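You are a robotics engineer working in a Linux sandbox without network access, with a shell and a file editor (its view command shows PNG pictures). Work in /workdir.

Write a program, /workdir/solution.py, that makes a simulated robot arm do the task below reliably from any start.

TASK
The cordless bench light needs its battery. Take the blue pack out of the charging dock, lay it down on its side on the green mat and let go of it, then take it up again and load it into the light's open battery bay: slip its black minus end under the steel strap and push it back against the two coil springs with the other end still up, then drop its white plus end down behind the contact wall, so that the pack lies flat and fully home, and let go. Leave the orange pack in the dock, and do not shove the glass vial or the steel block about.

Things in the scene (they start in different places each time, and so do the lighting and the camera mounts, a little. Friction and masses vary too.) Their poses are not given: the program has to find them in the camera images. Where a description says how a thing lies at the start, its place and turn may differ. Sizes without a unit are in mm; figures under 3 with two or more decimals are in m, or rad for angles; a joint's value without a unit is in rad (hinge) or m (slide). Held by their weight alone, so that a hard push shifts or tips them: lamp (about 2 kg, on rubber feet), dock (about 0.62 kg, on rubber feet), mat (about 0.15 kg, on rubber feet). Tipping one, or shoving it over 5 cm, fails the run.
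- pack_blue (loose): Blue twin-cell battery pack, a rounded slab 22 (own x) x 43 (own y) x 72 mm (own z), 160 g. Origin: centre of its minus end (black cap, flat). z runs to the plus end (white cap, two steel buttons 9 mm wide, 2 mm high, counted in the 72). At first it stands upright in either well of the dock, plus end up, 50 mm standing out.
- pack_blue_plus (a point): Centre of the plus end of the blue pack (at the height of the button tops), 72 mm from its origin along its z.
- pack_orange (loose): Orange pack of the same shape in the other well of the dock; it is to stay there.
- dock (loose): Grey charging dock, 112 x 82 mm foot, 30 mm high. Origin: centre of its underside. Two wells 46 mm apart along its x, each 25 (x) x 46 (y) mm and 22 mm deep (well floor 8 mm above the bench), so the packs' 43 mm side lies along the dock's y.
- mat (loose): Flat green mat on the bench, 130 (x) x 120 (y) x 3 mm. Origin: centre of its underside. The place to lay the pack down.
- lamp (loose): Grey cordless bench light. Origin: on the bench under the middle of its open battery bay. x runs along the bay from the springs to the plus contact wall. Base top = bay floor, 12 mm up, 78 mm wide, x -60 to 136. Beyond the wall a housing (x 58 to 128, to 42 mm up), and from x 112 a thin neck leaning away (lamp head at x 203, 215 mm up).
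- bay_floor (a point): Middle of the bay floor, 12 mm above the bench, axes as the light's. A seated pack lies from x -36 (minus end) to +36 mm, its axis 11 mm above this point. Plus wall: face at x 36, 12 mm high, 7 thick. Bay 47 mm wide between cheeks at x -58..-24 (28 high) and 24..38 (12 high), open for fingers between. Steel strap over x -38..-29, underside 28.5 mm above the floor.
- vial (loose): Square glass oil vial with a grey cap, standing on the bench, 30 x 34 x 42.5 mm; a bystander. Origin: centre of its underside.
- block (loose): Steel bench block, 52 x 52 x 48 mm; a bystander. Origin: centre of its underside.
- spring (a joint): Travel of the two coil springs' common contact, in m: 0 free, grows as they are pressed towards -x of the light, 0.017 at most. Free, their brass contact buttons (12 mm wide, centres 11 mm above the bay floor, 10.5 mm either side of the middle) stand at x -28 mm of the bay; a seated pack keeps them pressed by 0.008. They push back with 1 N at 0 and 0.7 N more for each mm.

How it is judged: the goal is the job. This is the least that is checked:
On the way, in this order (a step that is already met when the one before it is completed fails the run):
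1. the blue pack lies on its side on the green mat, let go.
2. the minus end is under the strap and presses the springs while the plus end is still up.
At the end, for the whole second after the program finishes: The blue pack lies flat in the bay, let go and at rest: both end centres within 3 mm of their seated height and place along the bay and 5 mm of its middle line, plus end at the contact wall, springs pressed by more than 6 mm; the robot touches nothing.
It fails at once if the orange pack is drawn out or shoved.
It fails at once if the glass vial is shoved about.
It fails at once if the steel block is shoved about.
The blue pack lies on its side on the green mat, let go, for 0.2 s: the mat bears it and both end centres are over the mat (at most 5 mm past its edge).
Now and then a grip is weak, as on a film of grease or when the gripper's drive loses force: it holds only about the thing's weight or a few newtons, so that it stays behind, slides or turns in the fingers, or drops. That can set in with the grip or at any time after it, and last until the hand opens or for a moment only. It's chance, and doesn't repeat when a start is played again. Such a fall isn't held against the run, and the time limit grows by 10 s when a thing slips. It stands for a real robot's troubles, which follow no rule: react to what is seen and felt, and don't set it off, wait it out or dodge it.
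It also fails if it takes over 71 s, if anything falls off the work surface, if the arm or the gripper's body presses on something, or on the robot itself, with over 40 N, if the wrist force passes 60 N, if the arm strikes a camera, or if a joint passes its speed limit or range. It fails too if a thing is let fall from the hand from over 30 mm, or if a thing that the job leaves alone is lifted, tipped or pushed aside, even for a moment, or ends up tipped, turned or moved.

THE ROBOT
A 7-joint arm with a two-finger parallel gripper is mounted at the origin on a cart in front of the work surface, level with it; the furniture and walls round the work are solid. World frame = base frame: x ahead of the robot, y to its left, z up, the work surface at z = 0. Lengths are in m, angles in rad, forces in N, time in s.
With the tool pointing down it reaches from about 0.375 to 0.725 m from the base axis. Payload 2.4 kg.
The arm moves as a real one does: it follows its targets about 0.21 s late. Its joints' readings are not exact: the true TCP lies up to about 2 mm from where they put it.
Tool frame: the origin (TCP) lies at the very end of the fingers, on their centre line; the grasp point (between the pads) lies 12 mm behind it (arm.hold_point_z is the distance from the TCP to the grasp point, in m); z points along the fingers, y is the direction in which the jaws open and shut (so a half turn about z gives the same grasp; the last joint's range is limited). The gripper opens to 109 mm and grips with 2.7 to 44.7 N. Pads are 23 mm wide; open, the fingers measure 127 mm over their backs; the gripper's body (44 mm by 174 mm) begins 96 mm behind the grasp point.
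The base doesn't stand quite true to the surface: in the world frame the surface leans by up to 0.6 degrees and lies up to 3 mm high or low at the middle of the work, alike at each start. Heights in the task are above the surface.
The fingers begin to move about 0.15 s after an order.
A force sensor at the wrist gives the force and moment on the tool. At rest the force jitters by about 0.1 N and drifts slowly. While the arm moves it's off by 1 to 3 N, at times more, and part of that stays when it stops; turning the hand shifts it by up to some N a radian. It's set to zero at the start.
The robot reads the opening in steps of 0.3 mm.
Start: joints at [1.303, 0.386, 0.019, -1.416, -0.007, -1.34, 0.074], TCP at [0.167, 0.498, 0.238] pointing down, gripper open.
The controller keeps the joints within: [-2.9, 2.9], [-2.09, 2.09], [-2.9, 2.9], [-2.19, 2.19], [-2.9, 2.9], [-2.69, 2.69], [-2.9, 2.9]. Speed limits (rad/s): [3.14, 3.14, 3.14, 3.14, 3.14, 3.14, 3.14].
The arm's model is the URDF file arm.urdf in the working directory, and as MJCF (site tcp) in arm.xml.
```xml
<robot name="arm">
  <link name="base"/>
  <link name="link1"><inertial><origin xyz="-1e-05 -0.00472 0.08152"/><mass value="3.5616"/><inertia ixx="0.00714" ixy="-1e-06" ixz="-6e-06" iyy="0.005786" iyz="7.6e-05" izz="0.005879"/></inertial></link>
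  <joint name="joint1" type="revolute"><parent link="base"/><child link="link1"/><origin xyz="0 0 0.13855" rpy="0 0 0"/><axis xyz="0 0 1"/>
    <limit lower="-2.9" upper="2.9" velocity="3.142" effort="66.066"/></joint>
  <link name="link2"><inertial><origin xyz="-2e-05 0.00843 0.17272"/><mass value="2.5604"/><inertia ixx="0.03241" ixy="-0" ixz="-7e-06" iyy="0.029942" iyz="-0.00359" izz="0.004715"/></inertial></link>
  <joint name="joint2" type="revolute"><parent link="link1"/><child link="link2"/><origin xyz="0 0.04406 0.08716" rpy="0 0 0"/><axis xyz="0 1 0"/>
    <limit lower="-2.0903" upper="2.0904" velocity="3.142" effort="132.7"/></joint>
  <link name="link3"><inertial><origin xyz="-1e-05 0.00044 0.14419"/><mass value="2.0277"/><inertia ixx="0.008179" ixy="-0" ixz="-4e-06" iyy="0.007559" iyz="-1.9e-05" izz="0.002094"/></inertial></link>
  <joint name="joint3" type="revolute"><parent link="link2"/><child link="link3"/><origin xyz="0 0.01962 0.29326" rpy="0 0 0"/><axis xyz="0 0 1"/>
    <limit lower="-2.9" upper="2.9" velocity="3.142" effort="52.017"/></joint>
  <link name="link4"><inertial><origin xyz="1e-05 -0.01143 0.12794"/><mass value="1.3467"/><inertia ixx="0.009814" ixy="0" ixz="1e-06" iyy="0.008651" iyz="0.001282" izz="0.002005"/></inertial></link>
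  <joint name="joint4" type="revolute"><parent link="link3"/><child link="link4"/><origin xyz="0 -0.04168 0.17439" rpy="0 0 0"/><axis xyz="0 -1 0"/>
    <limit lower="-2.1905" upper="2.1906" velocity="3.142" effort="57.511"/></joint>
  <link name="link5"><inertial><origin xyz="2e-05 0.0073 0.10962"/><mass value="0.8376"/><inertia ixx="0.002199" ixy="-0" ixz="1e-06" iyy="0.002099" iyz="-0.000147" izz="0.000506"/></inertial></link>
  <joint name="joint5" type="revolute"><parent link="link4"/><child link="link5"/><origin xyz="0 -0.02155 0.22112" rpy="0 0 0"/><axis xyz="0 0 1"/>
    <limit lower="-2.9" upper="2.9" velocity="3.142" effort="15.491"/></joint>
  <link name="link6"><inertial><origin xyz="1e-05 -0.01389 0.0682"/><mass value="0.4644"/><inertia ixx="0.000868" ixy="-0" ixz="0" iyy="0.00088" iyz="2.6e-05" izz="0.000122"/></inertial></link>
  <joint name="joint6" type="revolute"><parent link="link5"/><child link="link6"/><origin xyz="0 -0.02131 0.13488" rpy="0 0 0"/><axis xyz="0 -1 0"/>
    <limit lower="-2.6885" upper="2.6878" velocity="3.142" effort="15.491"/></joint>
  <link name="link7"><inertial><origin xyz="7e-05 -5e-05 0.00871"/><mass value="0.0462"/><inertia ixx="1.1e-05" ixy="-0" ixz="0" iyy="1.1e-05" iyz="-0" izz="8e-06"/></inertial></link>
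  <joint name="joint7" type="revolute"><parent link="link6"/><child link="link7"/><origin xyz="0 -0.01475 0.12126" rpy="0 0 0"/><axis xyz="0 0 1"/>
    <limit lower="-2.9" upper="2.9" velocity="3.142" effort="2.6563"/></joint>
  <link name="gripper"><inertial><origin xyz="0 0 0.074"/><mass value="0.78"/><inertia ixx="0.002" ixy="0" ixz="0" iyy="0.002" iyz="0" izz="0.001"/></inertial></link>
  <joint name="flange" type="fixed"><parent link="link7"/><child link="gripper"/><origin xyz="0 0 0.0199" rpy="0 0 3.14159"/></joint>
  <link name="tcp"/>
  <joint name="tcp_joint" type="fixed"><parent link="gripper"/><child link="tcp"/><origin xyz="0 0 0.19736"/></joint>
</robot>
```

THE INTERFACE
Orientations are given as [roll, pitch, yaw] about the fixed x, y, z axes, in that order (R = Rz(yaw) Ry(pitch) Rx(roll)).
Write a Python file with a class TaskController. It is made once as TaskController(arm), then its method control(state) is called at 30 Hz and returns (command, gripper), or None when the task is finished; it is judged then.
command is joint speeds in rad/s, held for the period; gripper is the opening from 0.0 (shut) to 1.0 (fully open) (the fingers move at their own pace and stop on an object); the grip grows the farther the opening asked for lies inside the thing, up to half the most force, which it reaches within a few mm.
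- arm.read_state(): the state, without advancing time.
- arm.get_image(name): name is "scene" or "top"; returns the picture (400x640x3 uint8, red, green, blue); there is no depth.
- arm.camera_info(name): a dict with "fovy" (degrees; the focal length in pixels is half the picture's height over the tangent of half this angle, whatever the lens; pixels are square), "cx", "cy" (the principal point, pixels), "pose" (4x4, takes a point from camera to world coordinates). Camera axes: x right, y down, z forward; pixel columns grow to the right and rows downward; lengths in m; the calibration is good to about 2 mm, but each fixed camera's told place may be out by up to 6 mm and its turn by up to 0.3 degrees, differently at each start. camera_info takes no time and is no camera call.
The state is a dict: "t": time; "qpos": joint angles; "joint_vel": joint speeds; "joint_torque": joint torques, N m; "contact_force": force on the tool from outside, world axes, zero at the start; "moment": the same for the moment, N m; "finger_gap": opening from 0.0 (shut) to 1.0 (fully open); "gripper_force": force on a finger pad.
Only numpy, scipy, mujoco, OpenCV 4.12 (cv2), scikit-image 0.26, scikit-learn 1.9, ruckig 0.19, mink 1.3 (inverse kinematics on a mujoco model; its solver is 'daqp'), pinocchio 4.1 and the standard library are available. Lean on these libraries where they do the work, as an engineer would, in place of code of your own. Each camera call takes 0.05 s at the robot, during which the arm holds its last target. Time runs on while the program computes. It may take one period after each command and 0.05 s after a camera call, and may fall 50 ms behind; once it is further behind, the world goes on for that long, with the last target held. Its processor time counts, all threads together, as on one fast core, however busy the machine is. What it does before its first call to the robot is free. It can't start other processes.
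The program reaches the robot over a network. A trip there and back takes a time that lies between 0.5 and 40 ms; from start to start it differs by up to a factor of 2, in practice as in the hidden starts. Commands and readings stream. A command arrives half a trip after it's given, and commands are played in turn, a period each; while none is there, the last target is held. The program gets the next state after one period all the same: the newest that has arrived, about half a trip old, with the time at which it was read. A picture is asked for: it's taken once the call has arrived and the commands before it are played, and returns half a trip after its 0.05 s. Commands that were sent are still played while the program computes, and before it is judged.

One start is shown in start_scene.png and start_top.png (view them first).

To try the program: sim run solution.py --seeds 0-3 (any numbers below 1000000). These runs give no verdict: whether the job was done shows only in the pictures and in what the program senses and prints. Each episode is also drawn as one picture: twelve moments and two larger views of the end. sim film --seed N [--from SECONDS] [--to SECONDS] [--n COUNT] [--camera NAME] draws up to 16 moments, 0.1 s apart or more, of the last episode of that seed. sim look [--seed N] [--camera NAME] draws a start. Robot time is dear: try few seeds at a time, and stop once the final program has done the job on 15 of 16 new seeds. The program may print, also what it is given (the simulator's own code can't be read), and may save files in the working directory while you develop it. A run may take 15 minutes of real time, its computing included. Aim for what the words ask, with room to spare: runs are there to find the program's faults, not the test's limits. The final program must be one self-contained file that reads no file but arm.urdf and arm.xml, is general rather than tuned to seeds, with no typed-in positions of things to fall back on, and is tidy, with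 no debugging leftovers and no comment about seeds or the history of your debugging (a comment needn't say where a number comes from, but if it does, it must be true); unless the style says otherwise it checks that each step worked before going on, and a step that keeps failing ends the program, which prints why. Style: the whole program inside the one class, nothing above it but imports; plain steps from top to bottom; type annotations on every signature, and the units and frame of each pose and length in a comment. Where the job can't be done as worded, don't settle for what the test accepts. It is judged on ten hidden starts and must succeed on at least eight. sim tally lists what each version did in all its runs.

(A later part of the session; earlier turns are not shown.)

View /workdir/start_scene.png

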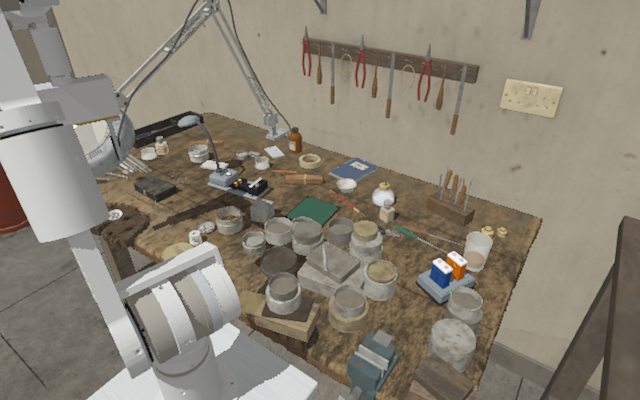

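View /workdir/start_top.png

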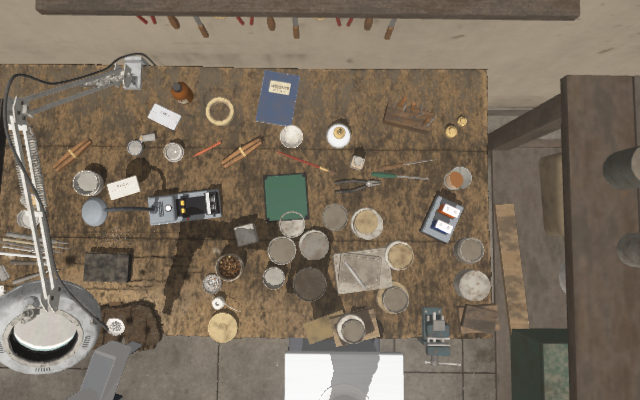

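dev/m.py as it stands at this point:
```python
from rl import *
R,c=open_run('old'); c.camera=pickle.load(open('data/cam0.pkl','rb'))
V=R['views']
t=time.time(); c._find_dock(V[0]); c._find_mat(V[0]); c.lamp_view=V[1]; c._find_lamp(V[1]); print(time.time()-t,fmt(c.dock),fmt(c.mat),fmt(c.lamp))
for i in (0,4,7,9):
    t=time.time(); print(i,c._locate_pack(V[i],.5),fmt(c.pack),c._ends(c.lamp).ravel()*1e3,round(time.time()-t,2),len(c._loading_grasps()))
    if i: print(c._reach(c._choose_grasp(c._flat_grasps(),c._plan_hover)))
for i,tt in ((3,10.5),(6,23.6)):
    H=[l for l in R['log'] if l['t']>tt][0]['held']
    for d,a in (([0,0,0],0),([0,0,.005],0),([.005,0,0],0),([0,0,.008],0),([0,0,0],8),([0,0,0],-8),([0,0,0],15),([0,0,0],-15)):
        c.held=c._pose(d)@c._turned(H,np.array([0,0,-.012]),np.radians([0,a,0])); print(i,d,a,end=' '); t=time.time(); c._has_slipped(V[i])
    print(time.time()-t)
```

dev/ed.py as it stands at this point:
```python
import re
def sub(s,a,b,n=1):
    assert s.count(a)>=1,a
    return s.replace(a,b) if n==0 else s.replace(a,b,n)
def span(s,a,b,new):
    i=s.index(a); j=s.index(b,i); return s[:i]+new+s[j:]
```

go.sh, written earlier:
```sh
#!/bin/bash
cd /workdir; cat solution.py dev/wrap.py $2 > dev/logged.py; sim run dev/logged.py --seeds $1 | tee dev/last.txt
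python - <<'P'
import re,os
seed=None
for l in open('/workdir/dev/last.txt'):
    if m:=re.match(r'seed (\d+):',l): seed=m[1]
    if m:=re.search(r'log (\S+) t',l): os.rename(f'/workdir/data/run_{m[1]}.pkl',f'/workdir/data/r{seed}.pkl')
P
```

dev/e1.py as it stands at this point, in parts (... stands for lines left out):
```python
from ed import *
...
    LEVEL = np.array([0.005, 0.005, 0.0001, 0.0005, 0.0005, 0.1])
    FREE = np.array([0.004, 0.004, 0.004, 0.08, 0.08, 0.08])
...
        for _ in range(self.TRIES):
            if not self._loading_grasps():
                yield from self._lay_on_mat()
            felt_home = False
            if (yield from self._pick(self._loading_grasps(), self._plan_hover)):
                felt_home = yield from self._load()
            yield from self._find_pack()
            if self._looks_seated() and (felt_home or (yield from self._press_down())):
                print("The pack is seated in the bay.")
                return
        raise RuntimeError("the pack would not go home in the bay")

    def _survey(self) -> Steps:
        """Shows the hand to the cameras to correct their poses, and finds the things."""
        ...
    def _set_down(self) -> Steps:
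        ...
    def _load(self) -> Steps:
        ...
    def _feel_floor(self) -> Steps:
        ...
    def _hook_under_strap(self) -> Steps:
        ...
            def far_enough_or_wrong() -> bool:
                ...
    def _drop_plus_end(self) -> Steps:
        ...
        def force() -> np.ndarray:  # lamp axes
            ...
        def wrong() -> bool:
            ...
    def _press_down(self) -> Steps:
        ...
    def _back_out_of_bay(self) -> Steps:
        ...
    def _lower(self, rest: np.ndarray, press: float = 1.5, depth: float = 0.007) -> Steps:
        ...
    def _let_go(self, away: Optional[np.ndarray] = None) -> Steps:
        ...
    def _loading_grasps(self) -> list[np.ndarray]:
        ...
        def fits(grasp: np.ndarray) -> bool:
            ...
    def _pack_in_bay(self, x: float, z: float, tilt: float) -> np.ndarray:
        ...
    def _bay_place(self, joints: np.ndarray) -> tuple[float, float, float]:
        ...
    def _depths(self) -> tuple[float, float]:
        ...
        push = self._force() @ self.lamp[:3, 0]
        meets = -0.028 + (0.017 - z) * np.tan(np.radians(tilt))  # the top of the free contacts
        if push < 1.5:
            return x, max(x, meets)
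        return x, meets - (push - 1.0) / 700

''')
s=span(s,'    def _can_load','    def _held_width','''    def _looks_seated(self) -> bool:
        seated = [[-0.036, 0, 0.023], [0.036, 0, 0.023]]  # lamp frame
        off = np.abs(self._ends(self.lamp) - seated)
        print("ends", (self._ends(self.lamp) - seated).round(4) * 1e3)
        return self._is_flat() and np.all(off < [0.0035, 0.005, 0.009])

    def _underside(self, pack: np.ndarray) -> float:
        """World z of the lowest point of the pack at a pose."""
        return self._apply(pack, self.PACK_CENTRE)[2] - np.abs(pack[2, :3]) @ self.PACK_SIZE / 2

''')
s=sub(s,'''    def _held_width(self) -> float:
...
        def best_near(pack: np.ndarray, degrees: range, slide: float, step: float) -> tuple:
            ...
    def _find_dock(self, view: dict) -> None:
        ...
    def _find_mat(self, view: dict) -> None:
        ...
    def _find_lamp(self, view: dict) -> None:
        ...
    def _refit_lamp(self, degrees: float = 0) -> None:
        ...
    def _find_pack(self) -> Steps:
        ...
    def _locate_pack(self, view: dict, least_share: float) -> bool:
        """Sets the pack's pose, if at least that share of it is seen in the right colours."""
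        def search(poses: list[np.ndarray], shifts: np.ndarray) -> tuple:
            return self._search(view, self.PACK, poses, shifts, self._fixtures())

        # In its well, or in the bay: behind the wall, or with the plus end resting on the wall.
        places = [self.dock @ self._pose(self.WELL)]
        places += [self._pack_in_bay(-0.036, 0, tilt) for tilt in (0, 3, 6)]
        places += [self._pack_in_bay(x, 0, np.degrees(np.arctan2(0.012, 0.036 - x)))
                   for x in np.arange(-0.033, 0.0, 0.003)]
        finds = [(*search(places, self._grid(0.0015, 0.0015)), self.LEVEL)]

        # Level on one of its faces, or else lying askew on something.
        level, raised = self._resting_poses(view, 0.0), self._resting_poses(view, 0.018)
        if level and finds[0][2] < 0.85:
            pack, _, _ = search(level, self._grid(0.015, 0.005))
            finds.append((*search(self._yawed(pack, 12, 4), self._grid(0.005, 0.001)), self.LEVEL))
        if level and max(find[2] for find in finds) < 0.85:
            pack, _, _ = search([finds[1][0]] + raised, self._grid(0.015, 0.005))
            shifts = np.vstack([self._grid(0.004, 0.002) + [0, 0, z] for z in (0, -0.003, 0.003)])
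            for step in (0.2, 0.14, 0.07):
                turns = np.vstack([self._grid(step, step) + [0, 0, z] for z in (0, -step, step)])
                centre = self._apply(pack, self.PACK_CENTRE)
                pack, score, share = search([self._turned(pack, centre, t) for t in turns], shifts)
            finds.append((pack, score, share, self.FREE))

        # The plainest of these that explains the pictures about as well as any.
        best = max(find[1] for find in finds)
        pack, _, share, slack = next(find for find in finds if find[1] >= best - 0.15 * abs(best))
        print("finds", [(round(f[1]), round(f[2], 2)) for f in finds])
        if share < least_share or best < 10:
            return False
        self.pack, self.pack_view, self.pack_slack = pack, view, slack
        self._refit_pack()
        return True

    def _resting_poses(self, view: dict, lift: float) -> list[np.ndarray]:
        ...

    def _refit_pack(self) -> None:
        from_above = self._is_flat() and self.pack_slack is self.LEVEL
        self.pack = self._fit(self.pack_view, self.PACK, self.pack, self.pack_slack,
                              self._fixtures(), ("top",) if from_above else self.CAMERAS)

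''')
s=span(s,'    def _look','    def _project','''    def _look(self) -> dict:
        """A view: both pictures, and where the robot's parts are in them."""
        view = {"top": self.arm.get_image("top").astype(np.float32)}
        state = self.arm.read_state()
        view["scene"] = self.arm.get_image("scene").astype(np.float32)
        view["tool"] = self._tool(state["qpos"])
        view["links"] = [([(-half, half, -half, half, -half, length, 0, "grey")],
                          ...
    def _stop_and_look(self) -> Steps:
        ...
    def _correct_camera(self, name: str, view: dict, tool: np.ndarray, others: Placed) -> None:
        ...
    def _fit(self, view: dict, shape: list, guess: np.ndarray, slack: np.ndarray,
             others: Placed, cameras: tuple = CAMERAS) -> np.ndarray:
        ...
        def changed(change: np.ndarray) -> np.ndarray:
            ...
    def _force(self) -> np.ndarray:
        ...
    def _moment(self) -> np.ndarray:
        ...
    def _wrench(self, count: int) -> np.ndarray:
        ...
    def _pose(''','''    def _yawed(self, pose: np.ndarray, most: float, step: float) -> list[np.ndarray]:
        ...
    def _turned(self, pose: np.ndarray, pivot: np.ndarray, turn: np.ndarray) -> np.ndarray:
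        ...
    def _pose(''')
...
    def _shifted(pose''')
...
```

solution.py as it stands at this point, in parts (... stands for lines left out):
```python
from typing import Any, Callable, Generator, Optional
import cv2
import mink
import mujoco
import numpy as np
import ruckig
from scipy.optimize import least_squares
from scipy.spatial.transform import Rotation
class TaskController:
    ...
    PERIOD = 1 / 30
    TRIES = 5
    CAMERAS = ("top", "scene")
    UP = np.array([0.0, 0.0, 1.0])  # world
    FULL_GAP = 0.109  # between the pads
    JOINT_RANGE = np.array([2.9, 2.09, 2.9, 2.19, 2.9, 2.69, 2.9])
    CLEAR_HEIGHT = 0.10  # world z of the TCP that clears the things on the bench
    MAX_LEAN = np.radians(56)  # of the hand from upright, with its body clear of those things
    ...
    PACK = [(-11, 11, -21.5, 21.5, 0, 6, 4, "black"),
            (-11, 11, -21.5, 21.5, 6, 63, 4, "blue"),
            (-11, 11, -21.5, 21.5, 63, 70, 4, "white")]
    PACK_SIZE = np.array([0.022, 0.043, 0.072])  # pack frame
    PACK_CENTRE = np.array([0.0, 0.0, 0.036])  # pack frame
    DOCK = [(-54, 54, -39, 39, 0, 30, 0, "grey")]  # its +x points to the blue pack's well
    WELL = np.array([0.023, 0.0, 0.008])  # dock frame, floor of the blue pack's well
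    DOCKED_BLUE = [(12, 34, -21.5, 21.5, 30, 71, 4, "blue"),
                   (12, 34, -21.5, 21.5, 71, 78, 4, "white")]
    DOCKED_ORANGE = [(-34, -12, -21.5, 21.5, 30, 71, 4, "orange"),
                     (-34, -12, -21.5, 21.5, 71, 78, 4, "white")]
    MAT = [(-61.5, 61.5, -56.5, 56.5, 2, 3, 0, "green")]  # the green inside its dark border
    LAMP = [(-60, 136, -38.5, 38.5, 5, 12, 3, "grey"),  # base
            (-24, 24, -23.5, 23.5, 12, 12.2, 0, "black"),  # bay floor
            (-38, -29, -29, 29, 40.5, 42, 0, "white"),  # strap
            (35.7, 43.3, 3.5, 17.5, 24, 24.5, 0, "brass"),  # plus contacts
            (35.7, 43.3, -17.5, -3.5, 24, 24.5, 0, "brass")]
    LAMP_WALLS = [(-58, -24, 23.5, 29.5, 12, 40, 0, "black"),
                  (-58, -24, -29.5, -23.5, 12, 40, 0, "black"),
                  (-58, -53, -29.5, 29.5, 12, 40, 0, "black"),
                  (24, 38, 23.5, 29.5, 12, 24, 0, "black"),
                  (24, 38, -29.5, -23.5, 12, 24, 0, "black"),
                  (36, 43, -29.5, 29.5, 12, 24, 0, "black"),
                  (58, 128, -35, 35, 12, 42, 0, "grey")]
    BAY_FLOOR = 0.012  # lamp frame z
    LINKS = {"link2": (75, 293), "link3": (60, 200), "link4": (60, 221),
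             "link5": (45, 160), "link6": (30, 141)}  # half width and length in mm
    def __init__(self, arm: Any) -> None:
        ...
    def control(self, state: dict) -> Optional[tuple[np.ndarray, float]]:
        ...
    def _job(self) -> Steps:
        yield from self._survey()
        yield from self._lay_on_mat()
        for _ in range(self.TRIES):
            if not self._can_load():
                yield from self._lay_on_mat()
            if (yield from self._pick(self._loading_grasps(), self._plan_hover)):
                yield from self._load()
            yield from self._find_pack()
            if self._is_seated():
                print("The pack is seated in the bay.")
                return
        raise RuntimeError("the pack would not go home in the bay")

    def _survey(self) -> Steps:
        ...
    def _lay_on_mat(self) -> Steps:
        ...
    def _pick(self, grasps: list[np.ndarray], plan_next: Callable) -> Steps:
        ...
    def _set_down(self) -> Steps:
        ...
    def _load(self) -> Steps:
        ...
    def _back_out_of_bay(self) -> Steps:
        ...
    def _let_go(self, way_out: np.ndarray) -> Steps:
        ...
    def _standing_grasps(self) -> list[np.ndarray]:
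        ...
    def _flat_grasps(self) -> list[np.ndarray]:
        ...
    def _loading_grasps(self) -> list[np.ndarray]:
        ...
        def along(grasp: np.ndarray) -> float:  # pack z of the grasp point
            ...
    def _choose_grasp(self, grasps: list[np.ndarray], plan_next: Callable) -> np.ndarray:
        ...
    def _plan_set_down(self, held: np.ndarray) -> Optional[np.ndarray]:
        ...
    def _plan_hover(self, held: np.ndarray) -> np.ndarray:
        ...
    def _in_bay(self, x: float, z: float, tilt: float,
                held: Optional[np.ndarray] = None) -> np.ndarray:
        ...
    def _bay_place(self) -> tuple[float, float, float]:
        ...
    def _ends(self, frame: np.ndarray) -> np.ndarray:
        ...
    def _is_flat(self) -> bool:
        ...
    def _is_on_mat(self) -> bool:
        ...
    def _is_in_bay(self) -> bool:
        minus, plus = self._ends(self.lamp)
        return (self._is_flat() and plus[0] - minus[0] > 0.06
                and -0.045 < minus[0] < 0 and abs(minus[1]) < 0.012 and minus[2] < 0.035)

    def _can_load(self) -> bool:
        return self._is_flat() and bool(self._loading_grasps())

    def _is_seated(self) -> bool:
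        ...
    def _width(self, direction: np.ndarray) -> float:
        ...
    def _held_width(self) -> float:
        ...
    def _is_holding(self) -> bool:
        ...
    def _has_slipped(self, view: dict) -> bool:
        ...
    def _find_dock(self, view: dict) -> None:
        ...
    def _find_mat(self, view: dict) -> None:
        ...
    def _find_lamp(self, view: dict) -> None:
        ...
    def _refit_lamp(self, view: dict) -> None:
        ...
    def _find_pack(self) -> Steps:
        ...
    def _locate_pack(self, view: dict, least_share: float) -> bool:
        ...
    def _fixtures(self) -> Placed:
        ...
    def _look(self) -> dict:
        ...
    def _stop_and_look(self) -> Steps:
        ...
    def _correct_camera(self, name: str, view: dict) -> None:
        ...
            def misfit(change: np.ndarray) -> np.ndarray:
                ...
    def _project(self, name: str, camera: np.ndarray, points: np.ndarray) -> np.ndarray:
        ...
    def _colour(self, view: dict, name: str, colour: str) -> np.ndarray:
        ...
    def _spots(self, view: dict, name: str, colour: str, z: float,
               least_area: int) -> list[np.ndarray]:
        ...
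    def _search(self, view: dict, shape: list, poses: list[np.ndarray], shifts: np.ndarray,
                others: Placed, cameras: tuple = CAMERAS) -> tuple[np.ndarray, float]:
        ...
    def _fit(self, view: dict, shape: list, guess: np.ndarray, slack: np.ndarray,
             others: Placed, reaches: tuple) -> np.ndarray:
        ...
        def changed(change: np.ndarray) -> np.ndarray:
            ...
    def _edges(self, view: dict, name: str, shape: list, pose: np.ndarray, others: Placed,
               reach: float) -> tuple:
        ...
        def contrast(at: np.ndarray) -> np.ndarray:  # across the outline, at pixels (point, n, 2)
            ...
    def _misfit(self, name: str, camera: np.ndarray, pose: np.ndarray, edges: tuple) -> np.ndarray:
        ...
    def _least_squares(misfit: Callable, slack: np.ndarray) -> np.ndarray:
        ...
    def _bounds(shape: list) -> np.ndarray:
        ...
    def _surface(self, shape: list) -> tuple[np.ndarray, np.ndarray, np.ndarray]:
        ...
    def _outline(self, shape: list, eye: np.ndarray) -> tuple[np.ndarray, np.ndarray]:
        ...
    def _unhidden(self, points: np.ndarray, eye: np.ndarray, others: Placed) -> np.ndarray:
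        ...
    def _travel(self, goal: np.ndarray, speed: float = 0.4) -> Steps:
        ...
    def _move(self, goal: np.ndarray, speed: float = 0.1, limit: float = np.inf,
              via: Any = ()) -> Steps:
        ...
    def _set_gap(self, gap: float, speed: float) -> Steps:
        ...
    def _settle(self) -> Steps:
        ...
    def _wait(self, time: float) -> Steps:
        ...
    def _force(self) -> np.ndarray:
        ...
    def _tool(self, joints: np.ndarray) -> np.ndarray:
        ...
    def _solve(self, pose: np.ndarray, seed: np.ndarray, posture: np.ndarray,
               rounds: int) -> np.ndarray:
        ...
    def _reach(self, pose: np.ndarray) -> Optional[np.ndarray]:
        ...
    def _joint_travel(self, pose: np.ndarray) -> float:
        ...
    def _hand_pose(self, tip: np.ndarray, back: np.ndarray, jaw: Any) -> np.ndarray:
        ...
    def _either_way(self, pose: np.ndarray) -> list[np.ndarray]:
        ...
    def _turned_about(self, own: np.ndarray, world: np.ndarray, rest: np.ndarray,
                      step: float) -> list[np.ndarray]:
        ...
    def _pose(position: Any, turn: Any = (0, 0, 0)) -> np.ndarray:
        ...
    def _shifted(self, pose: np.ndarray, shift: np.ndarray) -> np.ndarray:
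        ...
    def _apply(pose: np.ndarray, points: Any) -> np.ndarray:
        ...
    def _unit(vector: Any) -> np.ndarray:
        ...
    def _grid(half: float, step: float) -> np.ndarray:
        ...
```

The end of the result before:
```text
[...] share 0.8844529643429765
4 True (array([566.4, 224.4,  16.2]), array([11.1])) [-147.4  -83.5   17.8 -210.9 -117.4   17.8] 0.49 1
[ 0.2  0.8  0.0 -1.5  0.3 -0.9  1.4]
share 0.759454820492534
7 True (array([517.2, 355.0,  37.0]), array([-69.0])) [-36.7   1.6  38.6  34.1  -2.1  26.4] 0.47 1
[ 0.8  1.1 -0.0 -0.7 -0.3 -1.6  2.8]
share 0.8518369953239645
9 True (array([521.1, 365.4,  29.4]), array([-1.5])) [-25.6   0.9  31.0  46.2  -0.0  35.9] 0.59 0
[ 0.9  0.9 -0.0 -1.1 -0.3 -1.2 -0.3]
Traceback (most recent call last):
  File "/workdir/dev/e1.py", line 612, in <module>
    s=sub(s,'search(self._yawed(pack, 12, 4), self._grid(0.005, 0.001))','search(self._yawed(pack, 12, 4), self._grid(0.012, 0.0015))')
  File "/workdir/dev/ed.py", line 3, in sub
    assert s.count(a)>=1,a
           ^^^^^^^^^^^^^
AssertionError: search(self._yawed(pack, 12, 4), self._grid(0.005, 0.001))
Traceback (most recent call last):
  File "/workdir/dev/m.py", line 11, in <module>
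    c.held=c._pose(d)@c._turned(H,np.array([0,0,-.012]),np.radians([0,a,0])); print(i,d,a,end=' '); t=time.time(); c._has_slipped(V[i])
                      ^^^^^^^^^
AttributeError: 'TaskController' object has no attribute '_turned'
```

```bash
cd /workdir; sed -i "s/s=span(s,'    def _look',/s=span(s,'    def _look(self)',/" dev/e1.py; python dev/e1.py;  OMP_NUM_THREADS=1 python dev/m.py; grep -n "    def " solution.py | awk '{print $3}' | cut -d'(' -f1 | tr '\n' ' '
```

```text
0.43660593032836914 (array([ 513.8, -227.4,    2.7]), array([9.1])) (array([570.1, 188.2,   2.7]), array([163.9])) (array([529.4, 389.0,   2.7]), array([73.1]))
finds [(31, np.float64(0.9))]
0 True (array([ 536.7, -224.0,   10.7]), array([9.2])) [-584.3 -185.5    8.0 -584.3 -185.5   80.0] 0.09 0
finds [(-12, np.float64(0.35)), (70, np.float64(0.88))]
4 True (array([566.4, 224.3,  16.7]), array([21.3])) [-146.7  -83.4   14.0 -210.1 -117.5   14.0] 0.33 1
[ 0.3  0.8  0.0 -1.5  0.2 -0.9  1.5]
finds [(42, np.float64(0.83)), (31, np.float64(0.79)), (41, np.float64(0.79))]
7 True (array([522.7, 354.1,  25.7]), array([-105.3])) [-35.3  -3.8  23.0  36.6  -1.8  26.8] 0.6 1
[ 0.7  0.9 -0.0 -1.1 -0.1 -1.2 -0.6]
finds [(54, np.float64(0.85)), (40, np.float64(0.81)), (58, np.float64(0.86))]
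9 True (array([519.0, 367.6,  25.5]), array([-108.4])) [-23.4   3.7  22.8  47.1   1.9  36.9] 0.59 0
[ 0.7  0.8  0.0 -1.3  0.0 -1.0 -0.6]
3 [0, 0, 0] 0 slip? 0.985 0.911
3 [0, 0, 0.005] 0 slip? 0.699 0.909
The pack has slipped in the fingers.
3 [0.005, 0, 0] 0 slip? 0.719 0.914
The pack has slipped in the fingers.
3 [0, 0, 0.008] 0 slip? 0.504 0.911
The pack has slipped in the fingers.
3 [0, 0, 0] 8 slip? 0.94 0.91
3 [0, 0, 0] -8 slip? 0.961 0.908
3 [0, 0, 0] 15 slip? 0.817 0.915
The pack has slipped in the fingers.
3 [0, 0, 0] -15 slip? 0.919 0.9
0.12395000457763672
6 [0, 0, 0] 0 slip? 1.012 0.889
6 [0, 0, 0.005] 0 slip? 0.839 0.889
The pack has slipped in the fingers.
6 [0.005, 0, 0] 0 slip? 0.853 0.895
The pack has slipped in the fingers.
6 [0, 0, 0.008] 0 slip? 0.704 0.889
The pack has slipped in the fingers.
6 [0, 0, 0] 8 slip? 0.914 0.896
6 [0, 0, 0] -8 slip? 0.959 0.889
6 [0, 0, 0] 15 slip? 0.825 0.896
The pack has slipped in the fingers.
6 [0, 0, 0] -15 slip? 0.865 0.894
The pack has slipped in the fingers.
0.09434103965759277
__init__ control _job _survey _lay_on_mat _pick _set_down _load _feel_floor _hook_under_strap far_enough_or_wrong _drop_plus_end force wrong _press_down _back_out_of_bay _lower _let_go _standing_grasps _flat_grasps _loading_grasps fits _choose_grasp _plan_set_down _plan_hover _in_bay _pack_in_bay _bay_place _depths _ends _is_flat _is_on_mat _is_in_bay _looks_seated _underside _held_width _is_holding _has_slipped best_near _find_dock _find_mat _find_lamp _refit_lamp _find_pack _locate_pack search _resting_poses _refit_pack _fixtures _look _stop_and_look _correct_camera _project _colour _spots _search _fit changed _edges contrast _misfit _least_squares _bounds _surface _outline _unhidden _travel _move _set_gap _rest _wait _zero_force _force _moment _wrench _tool _solve _reach _joint_travel _hand_pose _either_way _all_round _yawed _turned _pose _shifted _apply _unit _grid
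```

```bash
cd /workdir; cat > dev/e2.py <<'E'
from ed import *
s=open('solution.py').read()
s=span(s,'            if self._looks_seated()','        raise RuntimeError("the pack would not go home','''            minus, plus = self._ends(self.lamp)
            if self._is_in_bay() and minus[0] < -0.03:
                looks_flat = plus[2] - minus[2] < 0.005
                if (felt_home and looks_flat) or (yield from self._press_down()):
                    print("The pack is seated in the bay.")
                    return
''')
s=span(s,'    def _looks_seated','    def _underside','')
s=sub(s,'''        from_above = self._is_flat() and self.pack_slack is self.LEVEL
''','''        """Fits the pack's pose anew, except in the bay, whose edges would mislead the fit."""
        if self._is_in_bay():
            return
        from_above = self._is_flat() and self.pack_slack is self.LEVEL
''')
s=sub(s,'round(f[2], 2)) for f in finds])','round(float(f[2]), 2)) for f in finds], (self._apply(np.linalg.inv(self.lamp) @ pack, [[0,0,0],[0,0,.072]])*1e3).round().ravel())')
open('solution.py','w').write(s)
E
python dev/e2.py; dev/go.sh 0-1; python dev/rl.py 1 steps; python dev/rl.py 1 fits
```

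View /workdir/pics/a.png

```text
seed 0: ran (40.74 s, 1.12 s of it while the program computed)
  peaks (forces smoothed over 0.04 s; joint_speed as a share of its limit): {'wrist_N': 11.18, 'joint_speed': 0.75}
  printed:
    slip? 1.001 0.891
    mat rise 0.0016958589140687519
    finds [(-11, 0.35), (72, 0.9)] [-150.  -80.   16. -212. -117.   16.]
    slip? 1.072 0.821
    floor True 0.0017725290171277178
    push -0.0390656282915853 -0.034882161042477995 [ 2.36086409  7.4165201  -0.25258274]
    down -0.0001844901131782123 0.3580318050473009 [6.58857402 1.16200352 8.80760336]
    wall -0.03943976031152985 [2.62707819 2.058533   8.53828476]
    finds [(38, 0.8), (33, 0.78), (42, 0.84)] [-37.  -0.  23.  35.  -0.  23.]
    The pack is seated in the bay.
    log 0.47814 t 39.0
seed 1: ran (40.44 s, 1.12 s of it while the program computed)
  peaks (forces smoothed over 0.04 s; joint_speed as a share of its limit): {'wrist_N': 11.42, 'joint_speed': 0.74}
  printed:
    slip? 1.005 0.897
    mat rise 0.002254759276337957
    finds [(-21, 0.29), (76, 0.92)] [-181.   -2.   16. -253.   -6.   16.]
    slip? 1.011 0.885
    floor True 0.0017816357091240964
    push -0.03913557044283591 -0.03560728282660109 [-2.19926325  8.16370696  1.93126182]
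    down 0.00012116828997627005 0.3916081959455392 [8.48982259 1.3512043  8.88118024]
    wall -0.039215037007299516 [2.79084691 2.00303501 6.88300039]
    finds [(46, 0.81), (42, 0.82), (47, 0.82)] [-38.  -1.  23.  34.  -1.  23.]
    The pack is seated in the bay.
    log 0.47790 t 38.6
seed 0 drawn, picture: /workdir/pics/film_13_0.png
seed 1 drawn, picture: /workdir/pics/film_13_1.png
2 run
0.0 _survey:136 _move:880 [163.1 498.3 237.2] [0.0 0.0 0.0] 108.9 0.0
2.07 _survey:138 _stop_and_look:630 [485.8 -50.4 126.1] [-1.6 -0.7 -0.6] 60.0 0.0
2.53 _lay_on_mat:148 _pick:160 [493.2 -55.5 120.9] [-1.7  0.1 -0.3] 60.0 0.0
4.05 _lay_on_mat:148 _pick:163 [ 511.5 -180.3  106.8] [-0.8  0.7  0.0] 62.9 0.0
4.52 _lay_on_mat:148 _pick:166 [ 511.2 -185.8  104.6] [-1.0  0.1  0.3] 62.9 0.0
5.68 _lay_on_mat:148 _pick:170 [ 510.7 -187.1   69.2] [-1.1  0.2  0.0] 62.9 0.0
6.15 _lay_on_mat:148 _pick:172 [ 510.4 -188.1   66.6] [-1.2  0.1  0.4] 62.9 0.0
7.18 _lay_on_mat:148 _pick:183 [ 510.4 -187.7   66.4] [-1.2  0.1  0.7] 43.0 22.3
8.25 _lay_on_mat:148 _pick:184 [ 510.5 -187.6  107.9] [-1.4  0.2 -1.7] 43.0 22.3
8.52 _lay_on_mat:149 _set_down:196 [ 510.5 -187.6  111.0] [-1.3  0.1 -1.7] 43.0 22.3
10.38 _lay_on_mat:149 _set_down:199 [600.4 171.7  94.2] [ 1.1  0.1 -3.3] 43.0 22.3
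11.02 _lay_on_mat:149 _set_down:209 [602.6 171.1  88.4] [ 0.7  0.1 -3.2] 43.0 22.3
13.69 _lay_on_mat:149 _set_down:215 [602.0 173.8  20.1] [ 1.2 -0.7 -0.7] 43.0 22.3
15.43 _lay_on_mat:150 _find_pack:539 [620.9 106.3  60.8] [ 0.8 -1.2  0.0] 62.9 0.0
15.93 _pick:160 _travel:849 [622.6 106.1  69.6] [ 0.6  0.7 -1.3] 62.9 0.0
18.49 _pick:163 _stop_and_look:630 [597.9 191.2  59.0] [-2.7  1.7  0.5] 62.9 0.0
18.99 _pick:166 _move:880 [597.5 188.6  53.6] [-2.0  1.4  0.2] 62.9 0.0
20.2 _pick:170 _rest:896 [596.0 188.5  15.8] [-2.2  1.9  0.5] 62.9 0.0
20.67 _pick:172 _set_gap:891 [595.9 188.8  13.1] [-2.1  1.4  0.1] 62.9 0.0
21.4 _pick:172 _set_gap:892 [596.2 188.9  13.0] [-1.4  1.7  0.2] 43.2 22.1
21.7 _pick:183 _move:880 [596.2 188.9  13.0] [-1.4  1.6  0.3] 43.2 22.1
22.77 _pick:184 _wait:905 [595.9 189.1  54.5] [-2.2  1.4 -1.4] 43.2 22.1
23.03 _load:219 _travel:849 [595.8 188.9  57.5] [-2.1  1.6 -2.0] 43.2 22.1
24.97 _load:220 _stop_and_look:630 [528.3 427.1  76.7] [ 0.9  0.3 -3.0] 43.2 22.1
25.6 _load:229 _feel_floor:236 [527.5 425.9  67.4] [ 0.6  0.9 -1.8] 43.2 22.1
28.0 _load:229 _hook_under_strap:249 [529.7 417.2  32.3] [0.1 0.8 0.5] 43.2 22.1
28.83 _load:229 _hook_under_strap:250 [530.1 415.5  31.7] [1.2 1.6 1.5] 43.2 22.1
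29.63 _load:229 _hook_under_strap:256 [528.4 415.1  33.5] [ 0.9  0.6 -2.1] 43.2 22.1
32.43 _load:229 _hook_under_strap:258 [535.6 396.3  32.0] [-0.7 10.6 -0.4] 43.2 22.1
32.63 _load:230 _drop_plus_end:282 [535.5 393.6  31.6] [-1.4  8.8 -0.0] 43.2 22.1
34.2 _load:230 _drop_plus_end:283 [534.6 393.4  22.4] [-0.8  8.8 -0.4] 43.2 22.0
34.83 _load:230 _drop_plus_end:284 [534.7 393.2  21.8] [-2.3  8.6  5.3] 43.2 22.0
34.93 _load:230 _drop_plus_end:291 [534.7 393.2  21.7] [-2.8  8.5  7.1] 43.2 22.0
36.17 _load:231 _let_go:335 [534.4 395.2  21.7] [-1.7  2.7  4.7] 43.2 22.0
36.27 _load:231 _let_go:336 [534.4 395.2  21.7] [-1.6  1.1  4.7] 43.0 22.1
37.03 _load:231 _let_go:340 [535.3 398.5  20.4] [0.4 0.6 0.4] 62.9 0.0
38.0 _find_pack:539 _stop_and_look:630 [536.2 399.3 119.0] [ 1.2 -0.2  0.2] 62.9 0.0
38.6 [532.4 403.2 127.7] [ 0.8  0.7 -0.1] 62.9 0.0
2.5 0 4 [ 532.4 -189.2    2.9] x [-56.7   8.0  -0.0] z [-0.0 -0.0 57.3] d [-1.3 -0.0  2.9]
2.5 0 1 [597.0 190.9   2.9] x [-55.8  13.1   0.0] z [ 0.0  0.0 57.3] d [ 0.3  0.2 -0.0]
2.5 1 5 [534.9 399.7   2.9] x [-15.2  55.2   0.0] z [ 0.0 -0.0 57.3] d [-0.4 -1.2 -0.0]
4.5 0 3 [ 509.0 -187.0   12.6] x [-56.7   8.0  -0.0] z [-0.0 -0.0 57.3] d [-0.6 -1.0  1.7]
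15.9 4 3 [585.3 225.2  19.1] x [  0.0   0.0 -57.3] z [ 18.0 -54.4  -0.0] d [-0.1 -0.4 -0.0]
19.0 4 3 [584.3 224.8  19.1] x [  0.0   0.0 -57.3] z [ 18.1 -54.4  -0.0] d [-0.9 -0.4 -0.0]
25.6 1 5 [535.1 396.8   2.9] x [-15.2  55.3   0.0] z [ 0.0 -0.0 57.3] d [-1.3 -1.3 -0.0]
28.0 1 5 [535.1 396.5   4.7] x [-15.2  55.3   0.0] z [ 0.0 -0.0 57.3] d [-1.6 -1.8 -0.0]
```

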